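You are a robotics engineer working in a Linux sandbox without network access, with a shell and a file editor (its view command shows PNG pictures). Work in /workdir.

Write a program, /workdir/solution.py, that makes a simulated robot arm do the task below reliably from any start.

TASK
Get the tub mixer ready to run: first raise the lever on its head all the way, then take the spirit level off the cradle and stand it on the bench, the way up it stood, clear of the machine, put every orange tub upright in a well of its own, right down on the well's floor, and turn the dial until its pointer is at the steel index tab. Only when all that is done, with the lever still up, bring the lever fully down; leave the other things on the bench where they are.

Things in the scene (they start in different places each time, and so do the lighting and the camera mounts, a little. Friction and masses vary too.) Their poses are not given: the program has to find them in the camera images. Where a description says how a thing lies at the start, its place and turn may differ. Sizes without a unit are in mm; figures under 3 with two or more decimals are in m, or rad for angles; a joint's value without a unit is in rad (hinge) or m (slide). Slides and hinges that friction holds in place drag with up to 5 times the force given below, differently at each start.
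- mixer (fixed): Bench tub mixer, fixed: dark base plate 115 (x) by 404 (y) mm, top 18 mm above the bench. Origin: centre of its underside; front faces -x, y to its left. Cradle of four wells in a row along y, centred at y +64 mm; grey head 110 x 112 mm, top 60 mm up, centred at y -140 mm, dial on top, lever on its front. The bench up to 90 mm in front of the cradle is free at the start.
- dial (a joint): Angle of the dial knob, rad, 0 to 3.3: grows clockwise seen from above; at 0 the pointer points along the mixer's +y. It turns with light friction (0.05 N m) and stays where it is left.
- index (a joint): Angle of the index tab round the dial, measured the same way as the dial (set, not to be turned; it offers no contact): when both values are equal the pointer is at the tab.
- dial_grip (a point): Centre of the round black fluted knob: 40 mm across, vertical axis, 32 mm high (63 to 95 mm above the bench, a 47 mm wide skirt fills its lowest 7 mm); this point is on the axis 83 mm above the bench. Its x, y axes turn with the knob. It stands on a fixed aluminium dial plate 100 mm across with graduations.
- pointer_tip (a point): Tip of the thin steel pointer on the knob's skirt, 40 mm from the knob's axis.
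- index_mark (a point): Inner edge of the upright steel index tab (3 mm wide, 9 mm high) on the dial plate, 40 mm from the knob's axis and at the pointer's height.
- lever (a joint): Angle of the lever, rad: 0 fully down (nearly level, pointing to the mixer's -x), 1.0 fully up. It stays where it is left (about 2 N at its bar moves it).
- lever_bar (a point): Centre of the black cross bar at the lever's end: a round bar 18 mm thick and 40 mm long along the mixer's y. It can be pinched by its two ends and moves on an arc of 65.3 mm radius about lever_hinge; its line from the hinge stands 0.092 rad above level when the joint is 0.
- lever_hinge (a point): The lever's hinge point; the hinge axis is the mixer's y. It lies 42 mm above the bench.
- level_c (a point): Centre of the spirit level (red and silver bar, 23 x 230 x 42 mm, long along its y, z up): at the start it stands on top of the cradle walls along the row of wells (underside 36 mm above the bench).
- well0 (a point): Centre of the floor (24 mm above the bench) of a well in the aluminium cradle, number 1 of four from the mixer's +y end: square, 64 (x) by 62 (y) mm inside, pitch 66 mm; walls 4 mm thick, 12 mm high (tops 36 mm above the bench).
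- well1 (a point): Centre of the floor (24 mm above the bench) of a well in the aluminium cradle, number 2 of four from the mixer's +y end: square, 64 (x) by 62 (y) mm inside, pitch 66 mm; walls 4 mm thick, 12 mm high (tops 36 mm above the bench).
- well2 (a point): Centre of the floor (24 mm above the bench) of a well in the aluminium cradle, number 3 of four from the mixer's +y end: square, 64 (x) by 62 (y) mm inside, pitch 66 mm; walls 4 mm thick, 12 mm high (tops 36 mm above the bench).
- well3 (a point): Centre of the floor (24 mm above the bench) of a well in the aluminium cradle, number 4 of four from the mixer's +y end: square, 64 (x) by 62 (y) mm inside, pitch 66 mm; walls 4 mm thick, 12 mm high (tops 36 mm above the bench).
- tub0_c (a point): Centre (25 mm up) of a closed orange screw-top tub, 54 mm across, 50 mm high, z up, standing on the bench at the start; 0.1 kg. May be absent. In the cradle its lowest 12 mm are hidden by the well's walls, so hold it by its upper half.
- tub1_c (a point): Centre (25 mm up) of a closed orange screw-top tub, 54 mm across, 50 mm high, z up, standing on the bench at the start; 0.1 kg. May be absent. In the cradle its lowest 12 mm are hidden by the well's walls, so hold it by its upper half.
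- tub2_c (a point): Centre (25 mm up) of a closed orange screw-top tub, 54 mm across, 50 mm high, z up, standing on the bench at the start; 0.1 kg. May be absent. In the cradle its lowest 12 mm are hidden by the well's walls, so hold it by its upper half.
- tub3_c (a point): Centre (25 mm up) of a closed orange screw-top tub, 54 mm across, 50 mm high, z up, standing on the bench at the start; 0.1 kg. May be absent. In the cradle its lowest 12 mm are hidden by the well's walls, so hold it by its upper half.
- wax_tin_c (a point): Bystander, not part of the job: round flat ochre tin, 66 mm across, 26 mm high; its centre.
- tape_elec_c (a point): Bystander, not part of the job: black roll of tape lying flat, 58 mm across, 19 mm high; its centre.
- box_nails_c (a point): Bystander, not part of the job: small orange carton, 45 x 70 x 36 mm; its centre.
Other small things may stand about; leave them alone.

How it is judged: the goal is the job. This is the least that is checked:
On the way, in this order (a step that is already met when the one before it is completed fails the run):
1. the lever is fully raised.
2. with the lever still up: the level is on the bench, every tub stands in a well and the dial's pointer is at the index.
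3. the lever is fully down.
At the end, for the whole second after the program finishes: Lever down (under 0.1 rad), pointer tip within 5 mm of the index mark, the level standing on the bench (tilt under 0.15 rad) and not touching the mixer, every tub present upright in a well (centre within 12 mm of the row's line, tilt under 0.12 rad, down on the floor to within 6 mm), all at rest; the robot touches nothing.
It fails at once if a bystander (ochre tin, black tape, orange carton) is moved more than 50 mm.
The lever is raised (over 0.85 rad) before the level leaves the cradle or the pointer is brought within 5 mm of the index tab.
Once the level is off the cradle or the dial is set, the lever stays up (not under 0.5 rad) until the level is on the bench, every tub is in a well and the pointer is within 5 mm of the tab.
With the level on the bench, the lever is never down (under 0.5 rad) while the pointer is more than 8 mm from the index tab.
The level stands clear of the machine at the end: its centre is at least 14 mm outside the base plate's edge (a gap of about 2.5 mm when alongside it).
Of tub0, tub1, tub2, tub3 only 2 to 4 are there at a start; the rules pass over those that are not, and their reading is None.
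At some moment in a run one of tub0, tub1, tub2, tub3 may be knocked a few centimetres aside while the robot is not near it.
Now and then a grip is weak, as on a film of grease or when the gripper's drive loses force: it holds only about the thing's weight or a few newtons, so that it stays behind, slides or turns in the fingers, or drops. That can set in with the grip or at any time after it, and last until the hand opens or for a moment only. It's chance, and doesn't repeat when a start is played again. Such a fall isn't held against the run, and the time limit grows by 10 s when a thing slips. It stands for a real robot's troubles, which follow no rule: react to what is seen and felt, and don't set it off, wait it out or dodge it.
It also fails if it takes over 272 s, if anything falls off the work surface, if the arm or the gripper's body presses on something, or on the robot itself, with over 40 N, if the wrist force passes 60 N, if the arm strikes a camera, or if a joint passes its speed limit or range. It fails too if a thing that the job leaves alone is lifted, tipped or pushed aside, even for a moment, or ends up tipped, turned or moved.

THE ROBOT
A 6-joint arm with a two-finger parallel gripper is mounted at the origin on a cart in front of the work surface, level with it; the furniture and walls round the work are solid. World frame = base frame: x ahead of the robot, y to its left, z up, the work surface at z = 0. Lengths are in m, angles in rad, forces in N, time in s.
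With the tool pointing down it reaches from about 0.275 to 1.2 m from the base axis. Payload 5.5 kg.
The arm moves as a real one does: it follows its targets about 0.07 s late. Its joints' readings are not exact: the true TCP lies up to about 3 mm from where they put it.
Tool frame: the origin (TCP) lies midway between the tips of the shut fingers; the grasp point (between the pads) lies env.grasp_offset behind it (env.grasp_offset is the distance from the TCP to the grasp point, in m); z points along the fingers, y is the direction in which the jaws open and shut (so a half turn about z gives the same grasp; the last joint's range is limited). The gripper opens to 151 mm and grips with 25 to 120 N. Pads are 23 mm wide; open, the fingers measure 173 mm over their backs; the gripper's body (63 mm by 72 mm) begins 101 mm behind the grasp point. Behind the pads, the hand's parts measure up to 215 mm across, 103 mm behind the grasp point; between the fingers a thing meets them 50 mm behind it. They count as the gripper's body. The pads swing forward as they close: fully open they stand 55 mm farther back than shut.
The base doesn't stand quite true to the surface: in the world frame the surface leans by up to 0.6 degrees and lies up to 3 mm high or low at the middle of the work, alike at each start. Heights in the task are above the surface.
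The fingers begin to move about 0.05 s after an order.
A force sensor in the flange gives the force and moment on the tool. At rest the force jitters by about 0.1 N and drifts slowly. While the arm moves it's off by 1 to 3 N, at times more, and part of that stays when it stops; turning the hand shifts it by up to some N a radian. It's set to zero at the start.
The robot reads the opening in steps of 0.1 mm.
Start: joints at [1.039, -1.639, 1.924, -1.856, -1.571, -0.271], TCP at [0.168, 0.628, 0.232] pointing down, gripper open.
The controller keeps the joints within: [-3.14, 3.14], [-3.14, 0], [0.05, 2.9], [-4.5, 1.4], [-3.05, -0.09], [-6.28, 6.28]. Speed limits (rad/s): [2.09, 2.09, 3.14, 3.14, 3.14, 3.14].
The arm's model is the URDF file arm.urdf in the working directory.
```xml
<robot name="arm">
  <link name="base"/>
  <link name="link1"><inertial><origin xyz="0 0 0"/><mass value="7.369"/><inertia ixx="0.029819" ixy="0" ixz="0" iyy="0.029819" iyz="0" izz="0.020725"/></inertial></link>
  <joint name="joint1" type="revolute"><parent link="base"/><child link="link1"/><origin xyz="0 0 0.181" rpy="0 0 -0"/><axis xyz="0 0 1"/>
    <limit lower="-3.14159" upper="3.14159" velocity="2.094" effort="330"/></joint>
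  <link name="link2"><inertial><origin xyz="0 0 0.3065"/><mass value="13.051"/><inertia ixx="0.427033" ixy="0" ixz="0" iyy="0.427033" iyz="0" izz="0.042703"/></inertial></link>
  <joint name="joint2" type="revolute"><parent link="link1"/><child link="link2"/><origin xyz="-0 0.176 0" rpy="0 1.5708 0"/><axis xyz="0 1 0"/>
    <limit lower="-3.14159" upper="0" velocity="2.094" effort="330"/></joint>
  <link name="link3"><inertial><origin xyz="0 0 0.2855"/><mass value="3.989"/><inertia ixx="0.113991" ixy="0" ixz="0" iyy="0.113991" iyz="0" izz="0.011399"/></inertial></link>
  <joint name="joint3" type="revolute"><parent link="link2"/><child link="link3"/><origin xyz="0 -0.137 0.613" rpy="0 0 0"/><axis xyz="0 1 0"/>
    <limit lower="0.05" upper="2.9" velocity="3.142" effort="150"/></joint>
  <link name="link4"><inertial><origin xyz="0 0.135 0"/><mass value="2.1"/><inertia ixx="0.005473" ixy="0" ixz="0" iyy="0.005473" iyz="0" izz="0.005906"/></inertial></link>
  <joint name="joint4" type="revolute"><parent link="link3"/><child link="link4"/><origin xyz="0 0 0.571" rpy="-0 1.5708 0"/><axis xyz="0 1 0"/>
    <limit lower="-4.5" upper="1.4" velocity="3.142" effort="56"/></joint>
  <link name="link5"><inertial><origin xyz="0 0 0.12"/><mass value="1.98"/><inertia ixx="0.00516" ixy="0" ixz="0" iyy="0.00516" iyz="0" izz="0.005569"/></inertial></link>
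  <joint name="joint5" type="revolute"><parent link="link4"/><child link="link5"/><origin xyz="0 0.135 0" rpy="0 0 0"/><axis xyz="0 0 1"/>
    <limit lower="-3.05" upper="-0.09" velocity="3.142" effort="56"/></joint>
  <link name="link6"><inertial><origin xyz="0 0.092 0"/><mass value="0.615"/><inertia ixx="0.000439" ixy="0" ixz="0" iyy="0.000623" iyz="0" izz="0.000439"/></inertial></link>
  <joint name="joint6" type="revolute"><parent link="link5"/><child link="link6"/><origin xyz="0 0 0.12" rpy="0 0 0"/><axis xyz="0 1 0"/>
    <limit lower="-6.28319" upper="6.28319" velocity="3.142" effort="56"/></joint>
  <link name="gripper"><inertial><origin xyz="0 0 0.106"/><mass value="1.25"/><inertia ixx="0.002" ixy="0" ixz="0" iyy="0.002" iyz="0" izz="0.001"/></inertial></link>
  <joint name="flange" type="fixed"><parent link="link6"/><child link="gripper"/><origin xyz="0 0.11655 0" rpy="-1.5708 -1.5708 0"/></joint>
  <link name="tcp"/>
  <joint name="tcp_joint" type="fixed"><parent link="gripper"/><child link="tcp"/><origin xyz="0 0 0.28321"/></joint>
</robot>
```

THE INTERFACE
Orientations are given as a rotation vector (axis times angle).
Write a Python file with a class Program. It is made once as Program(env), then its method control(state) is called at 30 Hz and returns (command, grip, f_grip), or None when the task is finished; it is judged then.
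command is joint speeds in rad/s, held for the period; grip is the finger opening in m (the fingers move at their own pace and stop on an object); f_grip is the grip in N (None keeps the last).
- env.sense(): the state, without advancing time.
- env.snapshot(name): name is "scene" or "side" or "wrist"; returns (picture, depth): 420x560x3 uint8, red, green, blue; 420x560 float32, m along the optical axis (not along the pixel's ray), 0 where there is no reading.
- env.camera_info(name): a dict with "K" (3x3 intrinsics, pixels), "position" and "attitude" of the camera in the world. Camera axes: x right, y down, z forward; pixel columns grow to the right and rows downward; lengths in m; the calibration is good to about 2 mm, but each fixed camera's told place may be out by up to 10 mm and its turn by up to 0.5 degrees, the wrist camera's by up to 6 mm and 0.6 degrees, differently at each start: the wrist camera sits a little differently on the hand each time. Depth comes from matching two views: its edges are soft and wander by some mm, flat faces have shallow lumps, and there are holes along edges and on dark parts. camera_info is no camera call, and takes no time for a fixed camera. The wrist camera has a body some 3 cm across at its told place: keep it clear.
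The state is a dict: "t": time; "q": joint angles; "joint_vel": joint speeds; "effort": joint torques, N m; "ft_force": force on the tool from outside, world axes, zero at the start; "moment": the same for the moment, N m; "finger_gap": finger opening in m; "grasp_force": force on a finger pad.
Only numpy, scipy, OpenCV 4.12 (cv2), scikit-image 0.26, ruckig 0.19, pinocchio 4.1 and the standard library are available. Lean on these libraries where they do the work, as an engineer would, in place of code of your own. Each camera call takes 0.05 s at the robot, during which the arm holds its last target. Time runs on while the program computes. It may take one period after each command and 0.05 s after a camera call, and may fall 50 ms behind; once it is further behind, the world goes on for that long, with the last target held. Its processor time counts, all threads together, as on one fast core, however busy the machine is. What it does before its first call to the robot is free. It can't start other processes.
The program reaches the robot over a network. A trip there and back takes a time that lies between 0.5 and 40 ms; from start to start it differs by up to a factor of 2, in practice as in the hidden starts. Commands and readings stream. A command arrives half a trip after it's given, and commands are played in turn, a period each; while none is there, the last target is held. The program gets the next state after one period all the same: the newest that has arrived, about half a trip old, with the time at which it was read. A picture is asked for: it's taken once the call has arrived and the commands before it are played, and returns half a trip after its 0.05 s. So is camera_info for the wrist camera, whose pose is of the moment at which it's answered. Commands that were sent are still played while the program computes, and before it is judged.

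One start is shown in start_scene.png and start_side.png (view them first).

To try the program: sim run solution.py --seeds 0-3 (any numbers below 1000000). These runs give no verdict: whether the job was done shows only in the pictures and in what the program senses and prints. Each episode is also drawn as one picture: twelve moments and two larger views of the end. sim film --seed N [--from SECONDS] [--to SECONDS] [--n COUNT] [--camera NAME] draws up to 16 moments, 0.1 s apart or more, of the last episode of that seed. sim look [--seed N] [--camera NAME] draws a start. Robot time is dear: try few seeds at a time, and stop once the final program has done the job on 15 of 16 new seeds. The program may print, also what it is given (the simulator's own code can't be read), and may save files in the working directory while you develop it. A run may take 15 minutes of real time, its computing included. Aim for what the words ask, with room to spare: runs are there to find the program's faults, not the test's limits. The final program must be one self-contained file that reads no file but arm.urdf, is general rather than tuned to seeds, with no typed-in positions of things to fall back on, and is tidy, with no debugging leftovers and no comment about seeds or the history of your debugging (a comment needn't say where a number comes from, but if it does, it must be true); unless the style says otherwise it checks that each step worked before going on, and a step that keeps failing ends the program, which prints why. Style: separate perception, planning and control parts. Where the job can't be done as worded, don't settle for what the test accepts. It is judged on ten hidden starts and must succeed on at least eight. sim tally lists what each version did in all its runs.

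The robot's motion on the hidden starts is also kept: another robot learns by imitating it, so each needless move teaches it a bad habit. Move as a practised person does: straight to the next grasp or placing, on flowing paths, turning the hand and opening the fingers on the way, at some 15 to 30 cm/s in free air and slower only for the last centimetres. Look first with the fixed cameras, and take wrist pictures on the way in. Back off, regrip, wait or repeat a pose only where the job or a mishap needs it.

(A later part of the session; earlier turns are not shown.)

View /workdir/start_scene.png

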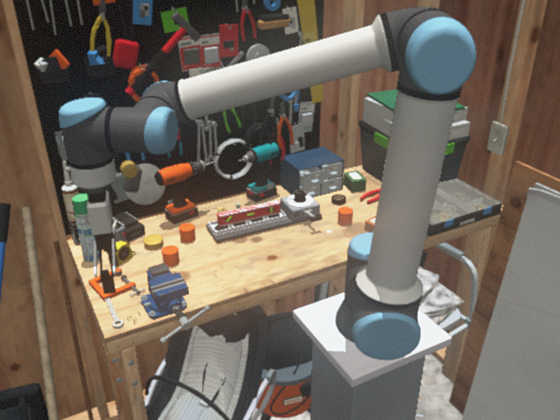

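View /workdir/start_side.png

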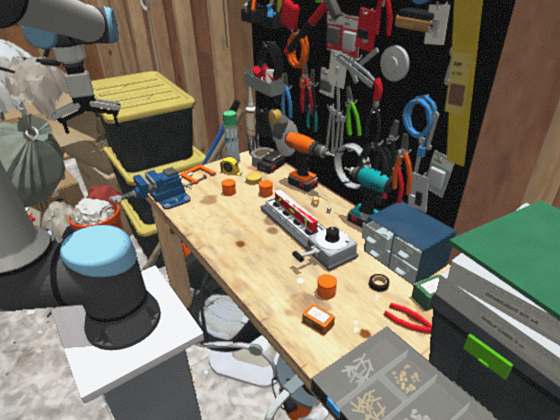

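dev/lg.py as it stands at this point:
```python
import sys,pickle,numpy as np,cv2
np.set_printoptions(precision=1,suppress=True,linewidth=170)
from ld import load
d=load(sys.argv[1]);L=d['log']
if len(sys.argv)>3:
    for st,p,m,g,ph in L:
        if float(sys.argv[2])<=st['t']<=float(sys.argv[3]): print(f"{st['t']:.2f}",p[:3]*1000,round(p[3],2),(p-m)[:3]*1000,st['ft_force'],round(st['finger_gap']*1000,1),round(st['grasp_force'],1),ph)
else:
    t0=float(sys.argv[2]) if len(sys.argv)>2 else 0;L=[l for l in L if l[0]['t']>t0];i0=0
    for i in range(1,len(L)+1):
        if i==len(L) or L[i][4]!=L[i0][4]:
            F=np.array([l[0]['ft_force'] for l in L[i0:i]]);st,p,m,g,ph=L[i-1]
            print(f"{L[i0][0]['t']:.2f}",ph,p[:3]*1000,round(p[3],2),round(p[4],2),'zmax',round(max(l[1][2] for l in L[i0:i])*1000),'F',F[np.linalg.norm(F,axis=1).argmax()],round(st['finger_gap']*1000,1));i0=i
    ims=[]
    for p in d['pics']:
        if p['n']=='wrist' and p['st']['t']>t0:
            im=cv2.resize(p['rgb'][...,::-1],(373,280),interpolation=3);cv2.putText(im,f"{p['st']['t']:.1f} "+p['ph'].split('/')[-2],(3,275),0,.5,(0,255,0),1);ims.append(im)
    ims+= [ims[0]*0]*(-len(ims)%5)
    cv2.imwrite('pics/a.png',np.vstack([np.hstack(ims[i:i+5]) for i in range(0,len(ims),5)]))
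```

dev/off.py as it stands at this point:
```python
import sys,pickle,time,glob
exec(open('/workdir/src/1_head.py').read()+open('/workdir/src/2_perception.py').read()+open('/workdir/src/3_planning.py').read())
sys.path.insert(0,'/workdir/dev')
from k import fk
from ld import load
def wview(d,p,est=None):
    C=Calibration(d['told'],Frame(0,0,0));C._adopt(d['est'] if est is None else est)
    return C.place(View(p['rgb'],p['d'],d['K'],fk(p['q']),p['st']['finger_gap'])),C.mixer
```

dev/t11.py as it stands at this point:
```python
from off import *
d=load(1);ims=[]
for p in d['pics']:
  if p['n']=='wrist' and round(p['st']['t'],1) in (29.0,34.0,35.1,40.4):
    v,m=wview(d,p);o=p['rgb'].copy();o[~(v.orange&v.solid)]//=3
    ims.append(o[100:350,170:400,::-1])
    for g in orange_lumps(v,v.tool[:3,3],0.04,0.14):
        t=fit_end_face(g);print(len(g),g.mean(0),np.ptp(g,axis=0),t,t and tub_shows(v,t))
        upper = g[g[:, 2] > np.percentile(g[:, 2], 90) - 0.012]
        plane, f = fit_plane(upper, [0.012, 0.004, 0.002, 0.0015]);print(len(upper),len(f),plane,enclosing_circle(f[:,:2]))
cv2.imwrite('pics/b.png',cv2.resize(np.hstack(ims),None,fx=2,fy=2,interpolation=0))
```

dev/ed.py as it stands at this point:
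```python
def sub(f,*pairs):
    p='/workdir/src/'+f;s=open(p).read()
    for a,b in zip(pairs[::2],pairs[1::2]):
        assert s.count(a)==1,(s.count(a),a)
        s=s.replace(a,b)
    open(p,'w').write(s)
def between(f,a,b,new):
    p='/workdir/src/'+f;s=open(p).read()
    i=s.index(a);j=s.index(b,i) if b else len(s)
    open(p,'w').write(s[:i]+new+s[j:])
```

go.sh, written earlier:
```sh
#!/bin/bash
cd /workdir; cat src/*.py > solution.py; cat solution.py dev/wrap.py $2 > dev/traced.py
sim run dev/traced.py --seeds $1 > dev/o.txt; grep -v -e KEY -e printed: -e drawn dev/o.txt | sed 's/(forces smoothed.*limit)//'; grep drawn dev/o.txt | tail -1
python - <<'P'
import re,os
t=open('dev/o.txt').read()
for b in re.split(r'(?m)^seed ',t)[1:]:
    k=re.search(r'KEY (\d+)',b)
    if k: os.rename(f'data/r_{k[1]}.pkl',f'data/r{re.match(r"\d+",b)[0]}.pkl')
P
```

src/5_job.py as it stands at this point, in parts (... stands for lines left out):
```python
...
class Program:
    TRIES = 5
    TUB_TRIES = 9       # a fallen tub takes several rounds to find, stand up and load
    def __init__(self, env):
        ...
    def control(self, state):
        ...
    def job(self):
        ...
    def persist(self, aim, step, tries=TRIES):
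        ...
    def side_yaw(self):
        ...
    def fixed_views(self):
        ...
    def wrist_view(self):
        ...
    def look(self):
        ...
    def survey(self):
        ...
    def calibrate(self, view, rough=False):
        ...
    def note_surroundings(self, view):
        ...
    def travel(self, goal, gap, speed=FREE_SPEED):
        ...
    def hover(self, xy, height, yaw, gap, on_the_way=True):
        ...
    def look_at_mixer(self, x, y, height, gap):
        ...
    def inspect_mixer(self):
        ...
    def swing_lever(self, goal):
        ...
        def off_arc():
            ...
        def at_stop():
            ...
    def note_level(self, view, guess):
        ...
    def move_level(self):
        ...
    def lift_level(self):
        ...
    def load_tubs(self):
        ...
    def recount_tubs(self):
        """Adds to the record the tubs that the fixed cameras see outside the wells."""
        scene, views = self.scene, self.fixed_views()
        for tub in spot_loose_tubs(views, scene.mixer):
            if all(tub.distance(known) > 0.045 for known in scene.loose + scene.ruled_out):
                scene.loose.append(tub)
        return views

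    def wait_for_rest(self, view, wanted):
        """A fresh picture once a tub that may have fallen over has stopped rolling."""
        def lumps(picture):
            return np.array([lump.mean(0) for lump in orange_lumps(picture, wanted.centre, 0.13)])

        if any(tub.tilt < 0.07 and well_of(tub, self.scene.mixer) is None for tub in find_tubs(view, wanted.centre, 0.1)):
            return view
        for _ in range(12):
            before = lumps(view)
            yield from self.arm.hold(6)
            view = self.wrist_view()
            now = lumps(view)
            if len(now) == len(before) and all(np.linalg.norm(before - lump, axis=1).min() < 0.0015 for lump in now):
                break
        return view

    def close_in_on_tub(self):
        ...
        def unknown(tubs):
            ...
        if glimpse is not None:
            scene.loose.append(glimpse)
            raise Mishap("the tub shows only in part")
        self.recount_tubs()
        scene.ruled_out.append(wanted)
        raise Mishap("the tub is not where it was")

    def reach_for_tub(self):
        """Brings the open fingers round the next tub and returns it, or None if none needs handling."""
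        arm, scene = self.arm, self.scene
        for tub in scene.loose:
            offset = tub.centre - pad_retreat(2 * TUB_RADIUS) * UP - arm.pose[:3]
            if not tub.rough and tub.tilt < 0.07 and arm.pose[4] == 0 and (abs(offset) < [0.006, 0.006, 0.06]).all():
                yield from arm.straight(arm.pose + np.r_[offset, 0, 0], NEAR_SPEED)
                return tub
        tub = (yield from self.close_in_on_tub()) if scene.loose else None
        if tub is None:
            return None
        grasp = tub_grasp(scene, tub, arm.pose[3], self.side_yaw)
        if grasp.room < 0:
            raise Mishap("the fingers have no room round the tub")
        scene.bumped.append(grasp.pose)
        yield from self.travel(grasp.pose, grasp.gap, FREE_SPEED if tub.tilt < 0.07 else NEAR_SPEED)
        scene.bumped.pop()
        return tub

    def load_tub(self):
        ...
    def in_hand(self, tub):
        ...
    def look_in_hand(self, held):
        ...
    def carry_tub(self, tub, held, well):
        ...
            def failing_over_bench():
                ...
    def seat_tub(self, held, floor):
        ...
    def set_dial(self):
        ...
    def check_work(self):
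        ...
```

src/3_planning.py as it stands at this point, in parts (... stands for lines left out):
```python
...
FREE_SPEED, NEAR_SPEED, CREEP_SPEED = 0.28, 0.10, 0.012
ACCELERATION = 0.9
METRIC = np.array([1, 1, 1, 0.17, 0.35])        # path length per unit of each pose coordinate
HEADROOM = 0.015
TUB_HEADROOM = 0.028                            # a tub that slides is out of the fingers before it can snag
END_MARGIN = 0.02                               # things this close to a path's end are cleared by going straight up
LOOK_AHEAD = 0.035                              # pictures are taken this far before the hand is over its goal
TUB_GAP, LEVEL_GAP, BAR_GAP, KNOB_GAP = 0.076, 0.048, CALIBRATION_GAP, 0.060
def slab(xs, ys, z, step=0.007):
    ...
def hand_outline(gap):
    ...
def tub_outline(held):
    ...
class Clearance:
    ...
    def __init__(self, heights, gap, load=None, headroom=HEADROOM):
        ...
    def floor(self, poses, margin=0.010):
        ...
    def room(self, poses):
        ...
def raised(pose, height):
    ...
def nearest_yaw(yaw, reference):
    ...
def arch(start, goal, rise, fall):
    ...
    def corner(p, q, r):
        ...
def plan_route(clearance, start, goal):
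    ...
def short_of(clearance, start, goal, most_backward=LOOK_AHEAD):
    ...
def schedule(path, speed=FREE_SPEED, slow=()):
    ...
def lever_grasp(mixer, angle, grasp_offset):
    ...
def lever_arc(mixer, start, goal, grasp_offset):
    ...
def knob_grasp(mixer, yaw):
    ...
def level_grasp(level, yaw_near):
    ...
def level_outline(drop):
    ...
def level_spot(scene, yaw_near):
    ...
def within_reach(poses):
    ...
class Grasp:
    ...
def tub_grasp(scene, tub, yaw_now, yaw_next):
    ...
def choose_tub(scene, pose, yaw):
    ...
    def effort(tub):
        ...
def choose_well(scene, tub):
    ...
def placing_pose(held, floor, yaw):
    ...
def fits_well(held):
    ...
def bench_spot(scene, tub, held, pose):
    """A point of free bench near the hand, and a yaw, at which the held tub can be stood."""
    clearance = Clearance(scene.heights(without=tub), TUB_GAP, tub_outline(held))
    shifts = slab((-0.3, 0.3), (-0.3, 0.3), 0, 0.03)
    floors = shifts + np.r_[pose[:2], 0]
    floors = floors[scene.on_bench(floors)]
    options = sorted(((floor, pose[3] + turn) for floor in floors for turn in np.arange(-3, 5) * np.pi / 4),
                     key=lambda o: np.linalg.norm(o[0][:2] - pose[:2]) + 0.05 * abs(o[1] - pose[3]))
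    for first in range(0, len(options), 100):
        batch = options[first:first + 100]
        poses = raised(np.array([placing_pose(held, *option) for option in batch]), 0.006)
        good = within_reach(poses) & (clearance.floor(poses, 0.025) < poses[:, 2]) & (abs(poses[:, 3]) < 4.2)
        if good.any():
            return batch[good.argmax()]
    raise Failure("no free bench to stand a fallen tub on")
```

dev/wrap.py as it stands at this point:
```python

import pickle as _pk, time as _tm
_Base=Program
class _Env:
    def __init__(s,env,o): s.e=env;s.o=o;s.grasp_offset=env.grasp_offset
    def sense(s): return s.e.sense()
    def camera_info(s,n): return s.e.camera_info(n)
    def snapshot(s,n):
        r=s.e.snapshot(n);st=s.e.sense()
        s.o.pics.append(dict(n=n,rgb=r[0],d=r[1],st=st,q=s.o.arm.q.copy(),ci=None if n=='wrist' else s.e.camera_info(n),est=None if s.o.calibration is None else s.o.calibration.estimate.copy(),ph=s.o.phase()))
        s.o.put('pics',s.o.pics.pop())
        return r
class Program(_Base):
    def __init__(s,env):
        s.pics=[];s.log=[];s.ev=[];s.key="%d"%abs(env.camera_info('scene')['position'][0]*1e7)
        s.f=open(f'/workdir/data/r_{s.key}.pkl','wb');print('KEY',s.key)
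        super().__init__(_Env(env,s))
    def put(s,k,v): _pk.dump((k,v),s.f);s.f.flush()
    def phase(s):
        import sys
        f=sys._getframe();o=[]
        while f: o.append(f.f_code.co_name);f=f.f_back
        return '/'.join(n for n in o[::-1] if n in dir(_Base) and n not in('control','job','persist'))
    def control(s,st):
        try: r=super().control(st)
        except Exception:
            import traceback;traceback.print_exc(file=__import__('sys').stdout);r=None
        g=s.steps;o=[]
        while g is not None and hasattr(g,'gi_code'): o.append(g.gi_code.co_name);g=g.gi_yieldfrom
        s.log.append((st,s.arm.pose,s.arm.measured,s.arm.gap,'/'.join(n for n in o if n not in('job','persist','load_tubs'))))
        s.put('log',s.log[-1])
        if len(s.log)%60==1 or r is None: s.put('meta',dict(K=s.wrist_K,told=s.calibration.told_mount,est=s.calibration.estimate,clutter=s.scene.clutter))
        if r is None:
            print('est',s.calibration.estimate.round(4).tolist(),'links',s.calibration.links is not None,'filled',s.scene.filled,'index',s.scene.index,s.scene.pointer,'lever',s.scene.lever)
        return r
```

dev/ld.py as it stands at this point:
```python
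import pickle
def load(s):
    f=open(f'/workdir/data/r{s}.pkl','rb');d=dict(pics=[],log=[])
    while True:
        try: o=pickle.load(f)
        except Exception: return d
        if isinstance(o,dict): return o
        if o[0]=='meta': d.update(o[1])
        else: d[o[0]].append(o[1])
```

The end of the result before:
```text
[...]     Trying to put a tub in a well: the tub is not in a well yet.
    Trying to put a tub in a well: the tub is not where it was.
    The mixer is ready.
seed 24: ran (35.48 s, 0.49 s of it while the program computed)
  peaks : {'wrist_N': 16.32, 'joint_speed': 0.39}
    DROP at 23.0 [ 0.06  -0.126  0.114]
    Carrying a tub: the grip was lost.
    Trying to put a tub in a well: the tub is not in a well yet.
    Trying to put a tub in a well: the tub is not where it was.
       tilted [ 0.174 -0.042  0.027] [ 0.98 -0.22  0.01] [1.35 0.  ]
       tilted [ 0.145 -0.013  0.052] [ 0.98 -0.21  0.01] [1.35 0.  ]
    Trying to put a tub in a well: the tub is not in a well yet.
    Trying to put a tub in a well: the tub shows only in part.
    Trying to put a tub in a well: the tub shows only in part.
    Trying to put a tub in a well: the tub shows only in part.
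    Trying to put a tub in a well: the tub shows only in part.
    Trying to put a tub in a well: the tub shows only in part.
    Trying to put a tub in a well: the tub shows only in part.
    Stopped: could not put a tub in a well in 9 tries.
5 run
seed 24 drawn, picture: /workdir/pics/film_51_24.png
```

```bash
cd /workdir; wc -l src/*; python dev/lg.py 22 | grep -B2 -A2 brake | cut -c1-130; python dev/lg.py 22 14.3 15.2 | cut -c1-120;  python dev/lg.py 24 23 | cut -c1-130
```

View /workdir/pics/a.png

```text
  162 src/1_head.py
  619 src/2_perception.py
  286 src/3_planning.py
  154 src/4_control.py
  449 src/5_job.py
 1670 total
20.05 load_tub/grip [409.9 347.5  20.1] 1.65 0.0 zmax 20 F [ 0.  -0.2  3.5] 52.5
20.35 load_tub/carry_tub/follow [410.  347.4  41.8] 1.65 0.0 zmax 42 F [ 0.1 -0.7 -3.1] 52.9
20.62 load_tub/carry_tub/follow/_brake [410.1 347.3  53.7] 1.65 0.0 zmax 54 F [ 0.4 -0.9 -2.6] 52.1
20.75 load_tub/carry_tub/look_in_hand/look/hold [410.1 347.3  53.7] 1.65 0.0 zmax 54 F [-0.7  0.   1. ] 52.1
20.78 load_tub/carry_tub/touch_down/follow [409.2 348.2  23.8] 1.65 0.0 zmax 53 F [-0.4 -1.   7. ] 52.1
--
22.32 load_tub/grip [409.6 348.5  20.2] 1.65 0.0 zmax 20 F [ 0.5 -0.5  3.8] 52.4
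22.62 load_tub/carry_tub/follow [540.6 183.6  85.4] 1.65 0.0 zmax 87 F [ 0.5 -0.1  3.4] 50.4
23.96 load_tub/carry_tub/follow/_brake [541.6 182.4  85.3] 1.65 0.0 zmax 85 F [ 0.3 -1.6  0.9] 42.0
24.09 load_tub/release [541.6 182.4  85.3] 1.65 0.0 zmax 85 F [-0.4 -0.6  0.7] 64.3
24.32 load_tub/reach_for_tub/close_in_on_tub/hover/travel/follow [541.6 182.4 146. ] 1.65 0.0 zmax 146 F [-0.6 -0.9 -2.4] 76.0
--
37.24 load_tub/grip [ 480.4 -242.2   20.5] 1.65 0.0 zmax 21 F [ 0.2 -0.4  3.8] 52.5
37.54 load_tub/carry_tub/follow [ 499.9 -186.3  148.5] 1.65 0.0 zmax 149 F [ 0.4 -0.5  3.7] 53.0
38.31 load_tub/carry_tub/follow/_brake [ 505.6 -169.9  154.1] 1.65 0.0 zmax 154 F [0.6 2.4 0.6] 52.0
38.44 load_tub/carry_tub/look_in_hand/look/hold [ 505.6 -169.9  154.1] 1.65 0.0 zmax 154 F [1.  2.  0.1] 52.0
38.48 load_tub/carry_tub/touch_down/follow [ 505.  -170.4   27.8] 1.65 0.0 zmax 154 F [-2.3 -0.3 11.2] 52.0
14.32 [537.8 356.   20.5] 1.65 [0.2 0.1 0.2] [ 0.2 -0.5  0.3] 74.5 0.0 load_tub/grip
14.36 [537.8 356.   20.5] 1.65 [0.1 0.  0.2] [ 0.2 -0.9  0.1] 69.6 0.0 load_tub/grip
14.39 [537.8 356.   20.5] 1.65 [0.1 0.  0.1] [-0.  -0.9  0.2] 64.4 0.0 load_tub/grip
14.43 [537.8 356.   20.5] 1.65 [0.  0.  0.1] [ 0.  -1.   0.3] 59.0 0.0 load_tub/grip
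14.46 [537.8 356.   20.5] 1.65 [-0.  0.  0.] [ 3.5 -0.6  1.2] 53.8 0.3 load_tub/grip
14.49 [537.8 356.   20.5] 1.65 [-0.3 -0.1 -0.3] [ 0.5 -0.   1.7] 52.4 27.1 load_tub/grip
14.53 [537.8 356.   20.5] 1.65 [-0.3 -0.1 -0.3] [ 0.1 -0.5  3.4] 52.5 27.4 load_tub/grip
14.56 [537.8 356.   20.7] 1.65 [-0.3 -0.1 -0. ] [ 0.1 -0.6  3.5] 52.4 27.4 load_tub/carry_tub/follow
14.59 [537.8 356.   21.2] 1.65 [-0.3 -0.1  0.5] [ 0.3 -0.2  3. ] 52.4 27.4 load_tub/carry_tub/follow
14.62 [537.8 356.   22.4] 1.65 [-0.3 -0.1  1.5] [ 0.4 -0.7  0.4] 52.4 27.2 load_tub/carry_tub/follow
14.66 [537.8 356.   24.4] 1.65 [-0.  -0.   3.4] [-0.  -0.6 -1.8] 52.4 27.3 load_tub/carry_tub/follow
14.69 [537.8 356.   27.3] 1.65 [0.2 0.1 5.8] [-0.  -0.3 -2.1] 52.4 27.3 load_tub/carry_tub/follow
14.72 [537.8 356.   31.3] 1.65 [0.3 0.1 8.6] [-0.7 -0.6 -3. ] 52.4 27.3 load_tub/carry_tub/follow
14.76 [537.8 356.   36.3] 1.65 [ 0.4  0.2 11.6] [-0.3 -0.4 -2.9] 52.4 27.3 load_tub/carry_tub/follow
14.79 [537.8 355.9  42.2] 1.65 [ 0.6  0.1 14.7] [-0.5 -0.6 -3.1] 52.4 27.3 load_tub/carry_tub/follow
14.82 [537.9 355.5  48.7] 1.65 [ 0.7 -0.3 17.1] [ 0.2 -0.1 -2.9] 52.4 27.3 load_tub/carry_tub/follow
14.86 [538.  354.4  55.2] 1.65 [ 0.8 -1.3 18.6] [-0.4 -0.6 -2.4] 52.4 27.3 load_tub/carry_tub/follow
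14.89 [538.2 352.3  61.3] 1.65 [ 0.9 -3.1 18.9] [-1.   0.3 -3.2] 52.4 27.3 load_tub/carry_tub/follow
14.93 [538.6 349.1  66.7] 1.65 [ 1.1 -5.8 18. ] [-1.   1.1 -2.2] 52.4 27.3 load_tub/carry_tub/follow
14.96 [539.1 344.7  71.5] 1.65 [ 1.3 -9.1 16.2] [-0.2  1.5 -0.3] 52.4 27.3 load_tub/carry_tub/follow
14.99 [539.8 338.9  75.6] 1.65 [  1.5 -12.7  14.2] [ 0.   2.7 -0.4] 52.4 27.3 load_tub/carry_tub/follow
15.03 [540.6 331.9  79.1] 1.65 [  1.8 -16.5  12.2] [-0.3  3.4 -0.9] 52.4 27.3 load_tub/carry_tub/follow
15.06 [541.5 323.9  82. ] 1.65 [  2.1 -20.   10.2] [-0.2  2.7 -0.2] 52.4 27.3 load_tub/carry_tub/follow
15.09 [542.5 315.2  84.1] 1.65 [  2.3 -22.8   8.2] [-0.   2.5 -0.4] 52.4 27.3 load_tub/carry_tub/follow
15.12 [543.5 306.1  85.6] 1.65 [  2.6 -24.9   6.2] [-0.   1.5  0. ] 52.4 27.3 load_tub/carry_tub/follow
15.16 [544.5 296.9  86.5] 1.65 [  2.7 -26.2   4.3] [ 0.8  2.1 -0.3] 52.4 27.3 load_tub/carry_tub/follow
15.19 [545.6 287.6  87. ] 1.65 [  2.7 -26.8   2.7] [1.  0.5 0.3] 52.4 27.3 load_tub/carry_tub/follow
23.01 load_tub/carry_tub/follow [ 536.9 -144.5  113.3] 1.39 0.0 zmax 115 F [ 0.5  1.5 -0.9] 50.4
23.27 load_tub/carry_tub/follow/_brake [ 529.1 -132.8  112.2] 1.47 0.0 zmax 113 F [-2.3  1.4 -0.7] 42.0
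23.41 load_tub/release [ 529.1 -132.8  112.2] 1.47 0.0 zmax 112 F [-2.2  1.3 -0.4] 64.3
23.64 load_tub/reach_for_tub/close_in_on_tub/hover/travel/follow [ 529.1 -132.8  146. ] 1.47 0.0 zmax 146 F [-1.6  0.4  1.2] 76.0
24.20 load_tub/reach_for_tub/close_in_on_tub/hover/look/hold [ 529.1 -132.8  146. ] 1.47 0.0 zmax 146 F [-0.6 -0.   0.3] 76.0
24.23 load_tub/reach_for_tub/close_in_on_tub/wait_for_rest/hold [ 529.1 -132.8  146. ] 1.47 0.0 zmax 146 F [-0.6  0.1 -0.8] 76.0
24.48 load_tub/reach_for_tub/close_in_on_tub/hover/travel/follow [ 662.8 -117.6  145.4] 1.58 0.0 zmax 146 F [-3.3 -0.5 -0.4] 76.0
25.54 load_tub/reach_for_tub/close_in_on_tub/hover/look/hold [ 662.8 -117.6  145.4] 1.58 0.0 zmax 145 F [ 0.1 -0.4  0.4] 76.0
25.57 load_tub/reach_for_tub/close_in_on_tub/wait_for_rest/hold [ 662.8 -117.6  145.4] 1.58 0.0 zmax 145 F [-1.1 -0.1  0.1] 76.0
25.82 load_tub/reach_for_tub/travel/follow [ 684.1 -109.7   14.3] 1.35 0.0 zmax 145 F [-1.2 -0.8  2. ] 76.0
27.60 load_tub/grip [ 684.1 -109.7   14.3] 1.35 0.0 zmax 14 F [-6.4 -0.9  7.4] 49.4
27.90 load_tub/carry_tub/follow [654.1 -79.7  39.4] 1.35 0.0 zmax 44 F [-0.8 -0.1 -3.3] 49.4
28.63 load_tub/carry_tub/look_in_hand/look/hold [654.1 -79.7  39.4] 1.35 0.0 zmax 39 F [-0.2  0.8 -1.8] 49.4
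28.67 load_tub/carry_tub/touch_down/follow [653.3 -79.3  14. ] 1.35 0.0 zmax 39 F [-3.   1.6 11.1] 49.4
29.88 load_tub/release [653.3 -79.3  14. ] 1.35 0.0 zmax 14 F [-2.1  1.5 12.1] 66.4
30.07 load_tub/reach_for_tub/close_in_on_tub/hover/travel/follow [653.3 -79.3 110. ] 1.35 0.0 zmax 110 F [-1.3 -0.2  2.1] 76.0
30.90 load_tub/reach_for_tub/close_in_on_tub/hover/look/hold [653.3 -79.3 110. ] 1.35 0.0 zmax 110 F [-0.  -0.2  0.5] 76.0
30.93 load_tub/reach_for_tub/close_in_on_tub/wait_for_rest/hold [653.3 -79.3 110. ] 1.35 0.0 zmax 110 F [ 0.3  0.1 -0.5] 76.0
31.18 load_tub/reach_for_tub/close_in_on_tub/hover/travel/follow [654.  -75.4 116.1] 1.35 0.0 zmax 116 F [-0.3 -0.7 -1.7] 76.0
31.62 load_tub/reach_for_tub/close_in_on_tub/hover/look/hold [654.  -75.4 116.1] 1.35 0.0 zmax 116 F [-0.3  0.5  0. ] 76.0
31.65 load_tub/reach_for_tub/close_in_on_tub/wait_for_rest/hold [654.  -75.4 116.1] 1.35 0.0 zmax 116 F [-0.6 -0.2 -0.1] 76.0
31.91 load_tub/reach_for_tub/close_in_on_tub/hover/travel/follow [654.  -73.8 115.9] 1.35 0.0 zmax 116 F [-0.6 -0.3 -0.5] 76.0
32.21 load_tub/reach_for_tub/close_in_on_tub/hover/look/hold [654.  -73.8 115.9] 1.35 0.0 zmax 116 F [-0.1  0.1 -0.1] 76.0
32.24 load_tub/reach_for_tub/close_in_on_tub/wait_for_rest/hold [654.  -73.8 115.9] 1.35 0.0 zmax 116 F [-0.4  0.6 -0.1] 76.0
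32.49 load_tub/reach_for_tub/close_in_on_tub/hover/travel/follow [654.3 -73.1 116.2] 1.35 0.0 zmax 116 F [-0.9 -0.3 -0.2] 76.0
32.77 load_tub/reach_for_tub/close_in_on_tub/hover/look/hold [654.3 -73.1 116.2] 1.35 0.0 zmax 116 F [-0.7 -0.1 -0.1] 76.0
32.81 load_tub/reach_for_tub/close_in_on_tub/wait_for_rest/hold [654.3 -73.1 116.2] 1.35 0.0 zmax 116 F [-1.  -0.4 -0.2] 76.0
33.07 load_tub/reach_for_tub/close_in_on_tub/hover/travel/follow [654.4 -72.8 116.2] 1.35 0.0 zmax 116 F [-1.   0.2 -0.2] 76.0
33.28 load_tub/reach_for_tub/close_in_on_tub/hover/look/hold [654.4 -72.8 116.2] 1.35 0.0 zmax 116 F [-1.1  0.2  0. ] 76.0
33.32 load_tub/reach_for_tub/close_in_on_tub/wait_for_rest/hold [654.4 -72.8 116.2] 1.35 0.0 zmax 116 F [-1.1 -0.1 -0.1] 76.0
33.57 load_tub/reach_for_tub/close_in_on_tub/hover/travel/follow [654.3 -72.8 116.6] 1.35 0.0 zmax 117 F [-1.   0.2 -0.2] 76.0
33.84 load_tub/reach_for_tub/close_in_on_tub/hover/look/hold [654.3 -72.8 116.6] 1.35 0.0 zmax 117 F [-0.7  0.2 -0.2] 76.0
33.88 load_tub/reach_for_tub/close_in_on_tub/wait_for_rest/hold [654.3 -72.8 116.6] 1.35 0.0 zmax 117 F [-0.8  0.  -0.5] 76.0
34.13  [654.3 -72.8 116.6] 1.35 0.0 zmax 117 F [-0.9  0.3 -0.2] 76.0
```

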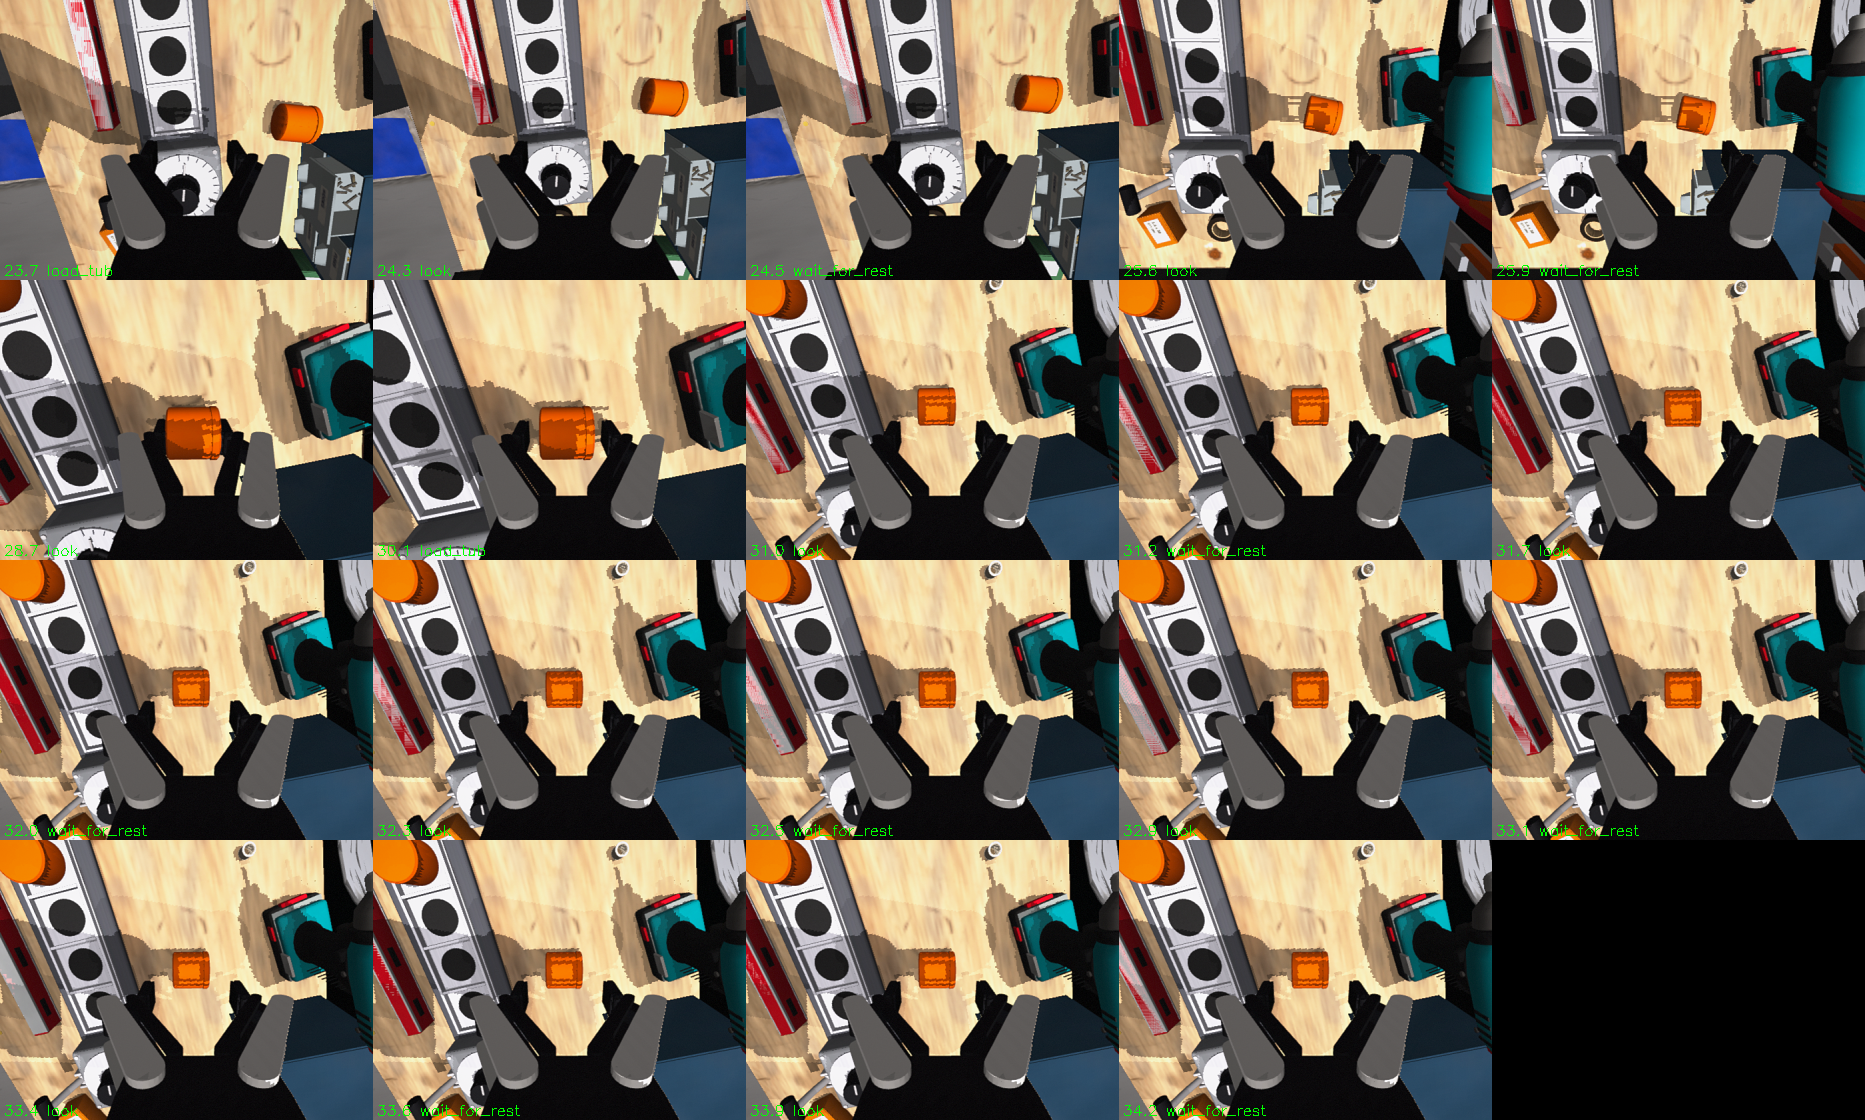

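```bash
cd /workdir; cat > dev/t11.py <<'E'
from off import *
d=load(24)
for p in d['pics']:
  if p['n']=='wrist' and round(p['st']['t'],1) in (25.9,31.0,32.0):
    v,m=wview(d,p)
    print([ (t.centre,t.axis,tub_shows(v,t)) for t in (fit_end_face(g) for g in orange_lumps(v,v.tool[:3,3],0.1,flat=True)) if t])
    for g in orange_lumps(v,v.tool[:3,3],0.1,0.14):
        some=g[::len(g)//250+1];start = some.mean(0) + 0.02 * unit(some.mean(0) - v.pose[:3,3])
        axis=lambda p:np.r_[np.sin(p[3]) * heading(p[4]), np.cos(p[3])]
        for turn in [(0.7, a) for a in np.arange(4) * np.pi / 2] + [(np.pi / 2, a) for a in np.arange(4) * np.pi / 4]:
            f=least_squares(lambda p: tub_distance(some, p[:3], axis(p)), np.r_[start, turn], loss="soft_l1",f_scale=0.001, x_scale=[1, 1, 1, 40, 40], ftol=1e-3, max_nfev=15)
            print('  ',f.x[:3],axis(f.x),round(f.cost*1e6,1),f.nfev,np.mean(abs(f.fun)<.002).round(2),tub_shows(v,Tub(f.x[:3],axis(f.x))))
        print(len(g),g.mean(0),np.ptp(g,axis=0))
E
python dev/t11.py
```

```text
[]
   [ 0.6841 -0.1097  0.027 ] [ 0.9755 -0.2198  0.0056] 51.6 14 1.0 True
   [ 0.6829 -0.107   0.0263] [0.1061 0.4732 0.8745] 294.9 7 0.64 False
   [ 0.6795 -0.1115  0.0274] [-0.0277 -0.0217  0.9994] 289.1 9 0.64 False
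   [ 0.6814 -0.1116  0.0273] [-0.0316 -0.1152  0.9928] 289.7 13 0.65 False
   [ 0.6841 -0.1097  0.027 ] [ 0.9755 -0.2198  0.0056] 51.6 8 1.0 True
   [ 0.6841 -0.1097  0.027 ] [ 0.9755 -0.2198  0.0056] 51.6 12 1.0 True
   [ 0.6813 -0.1114  0.0275] [0.2121 0.9512 0.2242] 401.5 10 0.5 False
   [ 0.684  -0.1097  0.027 ] [-0.9762  0.2167 -0.0053] 51.6 12 1.0 True
2155 [ 0.6829 -0.1044  0.0502] [0.0516 0.052  0.0215]
[]
   [ 0.6529 -0.0815  0.0274] [0.0076 0.0202 0.9998] 300.7 11 0.66 True
   [ 0.6524 -0.0772  0.026 ] [0.0953 0.5393 0.8367] 312.5 7 0.64 False
   [ 0.6547 -0.0798  0.0268] [-0.9785  0.2062 -0.0103] 47.7 10 1.0 True
   [ 0.6517 -0.0812  0.0273] [-0.0159 -0.0204  0.9997] 300.6 15 0.68 False
   [ 0.6547 -0.0798  0.0268] [ 0.9784 -0.2063  0.0103] 47.7 11 1.0 True
   [ 0.6547 -0.0798  0.0268] [ 0.9784 -0.2063  0.0103] 47.7 9 1.0 True
   [ 0.6525 -0.0809  0.0271] [0.2622 0.9516 0.1604] 422.9 11 0.5 False
   [ 0.6547 -0.0798  0.0268] [-0.9784  0.2062 -0.0103] 47.7 10 1.0 True
2651 [ 0.6537 -0.0725  0.0493] [0.0518 0.0513 0.0245]
[]
   [ 0.6526 -0.0814  0.0276] [-0.0103 -0.0262  0.9996] 300.5 15 0.63 False
   [ 0.6524 -0.0774  0.0263] [0.116  0.5587 0.8212] 280.8 7 0.67 False
   [ 0.651  -0.0792  0.0271] [-0.9803  0.1973 -0.0044] 46.8 12 0.99 True
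   [ 0.653  -0.0814  0.0275] [-0.0123 -0.0643  0.9979] 303.1 15 0.62 True
   [ 0.651  -0.0792  0.0271] [ 0.9803 -0.1973  0.0044] 46.8 12 0.99 True
   [ 0.651  -0.0792  0.0271] [ 0.9803 -0.1973  0.0044] 46.8 9 0.99 True
   [ 0.6514 -0.0809  0.0276] [0.2536 0.9587 0.129 ] 416.2 9 0.49 False
   [ 0.6553 -0.0801  0.0271] [-0.9796  0.2009 -0.0018] 46.7 9 1.0 True
2556 [ 0.654  -0.0727  0.0494] [0.0525 0.05   0.0249]
```

```bash
cd /workdir/dev; python - <<'E'
from ed import *
between('5_job.py','    def wait_for_rest','    def reach_for_tub','''    def wait_for_rest(self, view, place):
        """A fresh picture once the tubs round a place have stopped rolling."""
        def lumps(picture):
            return np.array([lump.mean(0) for lump in orange_lumps(picture, place, 0.15)])

        for _ in range(12):
            before = lumps(view)
            yield from self.arm.hold(6)
            view = self.wrist_view()
            now = lumps(view)
            if len(now) == len(before) and all(np.linalg.norm(before - lump, axis=1).min() < 0.0015 for lump in now):
                break
        return view

    def close_in_on_tub(self):
        """Looks down on the next tub and returns it as it now stands, or None if it is in a well after all."""
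        scene = self.scene
        wanted, grasp = choose_tub(scene, self.arm.pose, self.side_yaw)
        view = yield from self.hover(wanted.centre, wanted.centre[2] + 0.085, grasp.pose[3], grasp.gap)
        seen = find_tubs(view, wanted.centre, 0.4)
        scene.note_tubs(seen)
        if wanted in scene.loose:       # it may have fallen over
            view = yield from self.wait_for_rest(view, wanted.centre)
            seen = find_tubs(view, wanted.centre, 0.25, any_tilt=True, seated=scene.seated)
            scene.note_tubs(seen)
        if wanted in scene.loose:
            self.search_round(wanted, view, seen)
            raise Mishap("the tub is not where it was")
        scene.note_clutter(view)
        tub = min(seen, key=wanted.distance)
        if tub not in scene.loose:
            return None
        scene.tub_count = max(scene.tub_count, len(scene.filled) + 1)
        return tub

    def search_round(self, wanted, view, seen):
        """Replaces the record of a tub that was not found by a glimpse of it, or by what the fixed cameras see."""
        scene = self.scene
        scene.loose.remove(wanted)
        for lump in orange_lumps(view, wanted.centre, 0.13, apart_from=seen + scene.seated):
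            glimpse = Tub(np.r_[lump[:, :2].mean(0), lump[:, 2].max() - TUB_HEIGHT / 2], rough=True)
            if all(glimpse.distance(known) > 0.04 for known in scene.loose):
                scene.loose.append(glimpse)
                return
        self.recount_tubs()
        scene.ruled_out.append(wanted)

''')
sub('3_planning.py','''        good = within_reach(poses) & (clearance.floor(poses, 0.025) < poses[:, 2]) & (abs(poses[:, 3]) < 4.2)
''','''        regrasps = np.array([np.r_[floor + 0.02 * UP, yaw + np.pi / 2, 0] for floor, yaw in batch])
        good = (within_reach(poses) & (abs(poses[:, 3]) < 4.2) & (clearance.floor(poses, 0.025) < poses[:, 2])
                & (empty_hand.floor(regrasps, 0.025) < regrasps[:, 2]))
''','''    clearance = Clearance(scene.heights(without=tub), TUB_GAP, tub_outline(held))
''','''    heights = scene.heights(without=tub)
    clearance, empty_hand = Clearance(heights, TUB_GAP, tub_outline(held)), Clearance(heights, TUB_GAP)
''',"at which the held tub can be stood.","at which the held tub can be put down and taken anew.")
p='wrap.py';s=open(p).read()
s=s.replace("_pk.dump((k,v),s.f);s.f.flush()","""
        if k=='pics':
            s.np=getattr(s,'np',0)+1;f=f'/workdir/data/p/{s.key}_{s.np}.pkl';_pk.dump(v,open(f,'wb'));v=f
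        _pk.dump((k,v),s.f);s.f.flush()""")
open(p,'w').write(s)
p='ld.py';s=open(p).read();s=s.replace("d[o[0]].append(o[1])","d[o[0]].append(pickle.load(open(o[1],'rb')) if isinstance(o[1],str) else o[1])");open(p,'w').write(s)
E
cd ..; mkdir -p data/p; python dev/lg.py 21 33 | grep -B3 -A1 brake | cut -c1-130; df -h /workdir | tail -1; du -sh data
```

```text
33.04 load_tub/reach_for_tub/travel/follow [ 370.6 -257.6   12.7] 2.74 -0.25 zmax 114 F [-1.6  0.7  1.5] 76.0
36.27 load_tub/grip [ 370.6 -257.6   12.7] 2.74 -0.25 zmax 13 F [-0.3  0.1  1.9] 52.3
36.58 load_tub/carry_tub/follow [ 369.  -256.9   35.3] 2.74 -0.07 zmax 35 F [-1.4  1.3  1.8] 48.7
37.14 load_tub/carry_tub/follow/_brake [ 368.5 -256.8   36.3] 2.74 -0.01 zmax 36 F [-2.7  2.7 12.4] 44.3
37.27 load_tub/release [ 368.5 -256.8   36.3] 2.74 -0.01 zmax 36 F [-1.7  0.7  0.2] 66.6
/dev/vda        252G  3.9G   78G   5% /
1.3G	data
```

```bash
cd /workdir; python dev/lg.py 21 36.5 37.3 | cut -c1-100; dev/go.sh 20,21,24,28,29,30,31,32 dev/drop.py | grep -v " est"
```

```text
36.51 [ 370.6 -257.6   12.7] 2.74 [-0.1  0.2 -0.2] [-0.6 -0.5  1.5] 52.3 27.0 load_tub/grip
36.54 [ 370.6 -257.6   12.7] 2.74 [-0.1  0.2 -0.2] [-0.3  0.1  1.9] 52.3 27.0 load_tub/grip
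36.58 [ 370.6 -257.6   13. ] 2.74 [-0.1  0.2  0.1] [-0.1 -0.   1.8] 52.3 27.0 load_tub/carry_tub/fol
36.61 [ 370.6 -257.6   13.5] 2.74 [-0.1  0.2  0.6] [-0.3  0.1  1.8] 52.3 27.0 load_tub/carry_tub/fol
36.64 [ 370.6 -257.6   14.6] 2.74 [-0.1  0.1  1.6] [-0.4  0.4  0.1] 52.3 27.1 load_tub/carry_tub/fol
36.67 [ 370.6 -257.6   16.6] 2.74 [ 0.  -0.   3.5] [-0.7  0.3 -1.1] 52.2 27.2 load_tub/carry_tub/fol
36.71 [ 370.6 -257.6   19.4] 2.74 [ 0.1 -0.2  5.7] [-0.6  0.1 -2. ] 52.2 27.2 load_tub/carry_tub/fol
36.74 [ 370.6 -257.6   22.9] 2.74 [ 0.2 -0.3  8.1] [-1.   0.3 -2.1] 53.0 10.6 load_tub/carry_tub/fol
36.77 [ 370.6 -257.6   26.1] 2.74 [ 0.2 -0.4  9.3] [-0.5 -0.2 -2.5] 53.4 3.9 load_tub/carry_tub/foll
36.81 [ 370.5 -257.6   28.6] 2.74 [ 0.2 -0.4  9.1] [-1.6  0.1 -1.1] 53.4 2.9 load_tub/carry_tub/foll
36.84 [ 370.5 -257.6   30.2] 2.74 [ 0.1 -0.3  7.5] [-1.4  1.1 -0.1] 53.4 1.9 load_tub/carry_tub/foll
36.88 [ 370.4 -257.5   31.1] 2.74 [-0.1 -0.2  5.3] [-1.6  0.5  0.9] 53.3 0.5 load_tub/carry_tub/foll
36.91 [ 370.2 -257.5   31.7] 2.74 [-0.2 -0.   3.5] [-1.2  0.6  0.2] 52.5 0.9 load_tub/carry_tub/foll
36.94 [ 370.1 -257.4   32.4] 2.74 [-0.3  0.1  2.5] [-1.7  0.3  0.3] 51.7 1.2 load_tub/carry_tub/foll
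36.98 [ 369.8 -257.3   33. ] 2.74 [-0.4  0.2  2. ] [-1.4  1.1  0.6] 51.0 1.7 load_tub/carry_tub/foll
37.01 [ 369.6 -257.2   33.7] 2.74 [-0.4  0.2  1.9] [-1.9  0.3  1.3] 50.4 2.2 load_tub/carry_tub/foll
37.04 [ 369.4 -257.1   34.3] 2.74 [-0.4  0.2  1.8] [-1.8  0.9  0.8] 49.9 2.4 load_tub/carry_tub/foll
37.08 [ 369.2 -257.    34.8] 2.74 [-0.5  0.2  1.7] [-1.6  0.9  1.1] 49.3 2.5 load_tub/carry_tub/foll
37.11 [ 369.  -256.9   35.3] 2.74 [-0.5  0.2  1.6] [-1.4  1.3  1.8] 48.7 2.5 load_tub/carry_tub/foll
37.14 [ 368.8 -256.9   35.7] 2.74 [-0.5  0.3  1.3] [-1.4  0.9  2.9] 48.1 2.5 load_tub/carry_tub/foll
37.17 [ 368.7 -256.8   36. ] 2.74 [-0.4  0.3  1. ] [-0.4  0.5  2.7] 47.5 2.5 load_tub/carry_tub/foll
37.21 [ 368.6 -256.8   36.2] 2.74 [-0.5  0.4  0.6] [-2.7  2.7 12.4] 45.1 19.2 load_tub/carry_tub/fol
37.24 [ 368.5 -256.8   36.3] 2.74 [-0.6  0.7  0.1] [0.3 0.2 0.1] 44.3 23.7 load_tub/carry_tub/follow
37.27 [ 368.5 -256.8   36.3] 2.74 [-0.5  0.6 -0.2] [ 0.2 -0.2 -0.5] 44.3 23.8 load_tub/release
seed 20: ran (61.65 s, 0.26 s of it while the program computed)
  peaks : {'wrist_N': 30.42, 'joint_speed': 0.42}
    DROP at 28.5 [-0.066 -0.212  0.156]
    Carrying a tub: the grip was lost.
    Trying to put a tub in a well: the tub is not in a well yet.
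       tilted [-0.046 -0.136  0.089] [0.29 0.96 0.01] [2.85 0.  ]
       tilted [-0.137 -0.256  0.052] [0.28 0.96 0.01] [2.85 0.  ]
    Trying to put a tub in a well: the tub is not in a well yet.
    Trying to put a tub in a well: the tub is not where it was.
    Trying to put a tub in a well: the tub is not where it was.
       tilted [-0.137 -0.253  0.025] [0.3  0.95 0.01] [ 1.27 -0.45]
       tilted [-0.139 -0.26   0.05 ] [0.04 0.17 0.99] [1.27 0.95]
    Trying to put a tub in a well: the tub is not in a well yet.
    The mixer is ready.
seed 21: ran (54.63 s, 0.36 s of it while the program computed)
  peaks : {'wrist_N': 26.06, 'joint_speed': 0.54}
    DROP at 27.2 [-0.05  -0.208  0.156]
    Carrying a tub: the grip was lost.
    Trying to put a tub in a well: the tub is not in a well yet.
    Trying to put a tub in a well: the tub is not where it was.
    Trying to put a tub in a well: the tub is not where it was.
       tilted [-0.165 -0.311  0.025] [-0.95  0.3   0.01] [ 2.84 -0.25]
       tilted [-0.158 -0.312  0.055] [-0.32  0.09  0.94] [2.84 0.95]
    Trying to put a tub in a well: the tub is not in a well yet.
    The mixer is ready.
seed 24: ran (26.11 s, 0.25 s of it while the program computed)
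  peaks : {'wrist_N': 17.73, 'joint_speed': 0.39}
    DROP at 23.1 [ 0.06  -0.129  0.123]
    Carrying a tub: the grip was lost.
    Trying to put a tub in a well: the tub is not in a well yet.
    Trying to put a tub in a well: the tub is not where it was.
    Trying to put a tub in a well: there is no room for the hand to look from.
    Trying to put a tub in a well: there is no room for the hand to look from.
    Trying to put a tub in a well: there is no room for the hand to look from.
    Trying to put a tub in a well: there is no room for the hand to look from.
    Trying to put a tub in a well: there is no room for the hand to look from.
    Trying to put a tub in a well: there is no room for the hand to look from.
    Trying to put a tub in a well: there is no room for the hand to look from.
    Stopped: could not put a tub in a well in 9 tries.
seed 28: ran (41.68 s, 0.24 s of it while the program computed)
  peaks : {'wrist_N': 16.08, 'joint_speed': 0.42}
    DROP at 21.0 [-0.035  0.185  0.082]
    Carrying a tub: the grip was lost.
    Trying to put a tub in a well: the tub is not in a well yet.
       tilted [-0.004  0.166  0.055] [ 0.24 -0.04  0.97] [ 1.34 -0.01]
    Trying to put a tub in a well: the fingers shut to 58 mm instead of 52 mm.
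       tilted [-0.008  0.166  0.055] [ 0.26 -0.06  0.96] [ 1.34 -0.  ]
    Trying to put a tub in a well: the fingers shut to 59 mm instead of 52 mm.
       tilted [-0.012  0.166  0.056] [ 0.29 -0.06  0.95] [ 1.34 -0.01]
    Trying to put a tub in a well: the fingers shut to 60 mm instead of 52 mm.
       tilted [-0.014  0.166  0.056] [ 0.31 -0.06  0.95] [ 1.34 -0.01]
    Trying to put a tub in a well: the fingers shut to 61 mm instead of 52 mm.
       tilted [-0.012  0.166  0.056] [ 0.29 -0.06  0.96] [ 1.34 -0.01]
    Trying to put a tub in a well: the fingers shut to 60 mm instead of 52 mm.
       tilted [-0.014  0.167  0.057] [ 0.3  -0.06  0.95] [ 1.34 -0.01]
    Trying to put a tub in a well: the fingers shut to 61 mm instead of 52 mm.
       tilted [-0.012  0.166  0.056] [ 0.29 -0.05  0.96] [ 1.34 -0.02]
    Trying to put a tub in a well: the fingers shut to 60 mm instead of 52 mm.
       tilted [-0.014  0.166  0.057] [ 0.31 -0.06  0.95] [ 1.34 -0.01]
    Trying to put a tub in a well: the fingers shut to 60 mm instead of 52 mm.
    Stopped: could not put a tub in a well in 9 tries.
seed 29: ran (42.09 s, 0.21 s of it while the program computed)
  peaks : {'wrist_N': 33.23, 'joint_speed': 0.54}
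    DROP at 22.3 [-0.037 -0.19   0.159]
    Carrying a tub: the grip was lost.
    Trying to put a tub in a well: the tub is not in a well yet.
    Trying to put a tub in a well: the tub is not where it was.
    Carrying a tub: the hand met something.
    Trying to put a tub in a well: the tub is not in a well yet.
    The mixer is ready.
seed 30: ran (52.6 s, 0.22 s of it while the program computed)
  peaks : {'wrist_N': 29.29, 'joint_speed': 0.59}
    DROP at 33.9 [-0.011 -0.169  0.148]
    Carrying a tub: the grip was lost.
    Trying to put a tub in a well: the tub is not in a well yet.
    Trying to put a tub in a well: the tub is not where it was.
       tilted [-0.072  0.002  0.039] [-0.32 -0.01  0.95] [ 3.22 -0.33]
    The mixer is ready.
seed 31: ran (30.6 s, 0.68 s of it while the program computed)
  peaks : {'wrist_N': 14.33, 'joint_speed': 0.52}
    DROP at 21.8 [-0.028 -0.169  0.154]
    Carrying a tub: the grip was lost.
    Trying to put a tub in a well: the tub is not in a well yet.
    Trying to put a tub in a well: the tub is not where it was.
    Trying to put a tub in a well: the fingers have no room round the tub.
    Trying to put a tub in a well: the fingers have no room round the tub.
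    Trying to put a tub in a well: the fingers have no room round the tub.
    Trying to put a tub in a well: the fingers have no room round the tub.
    Trying to put a tub in a well: the fingers have no room round the tub.
    Trying to put a tub in a well: the fingers have no room round the tub.
    Trying to put a tub in a well: the fingers have no room round the tub.
    Stopped: could not put a tub in a well in 9 tries.
seed 32: ran (32.16 s, 0.25 s of it while the program computed)
  peaks : {'wrist_N': 24.6, 'joint_speed': 0.41}
    The mixer is ready.
8 run
seed 32 drawn, picture: /workdir/pics/film_59_32.png
```

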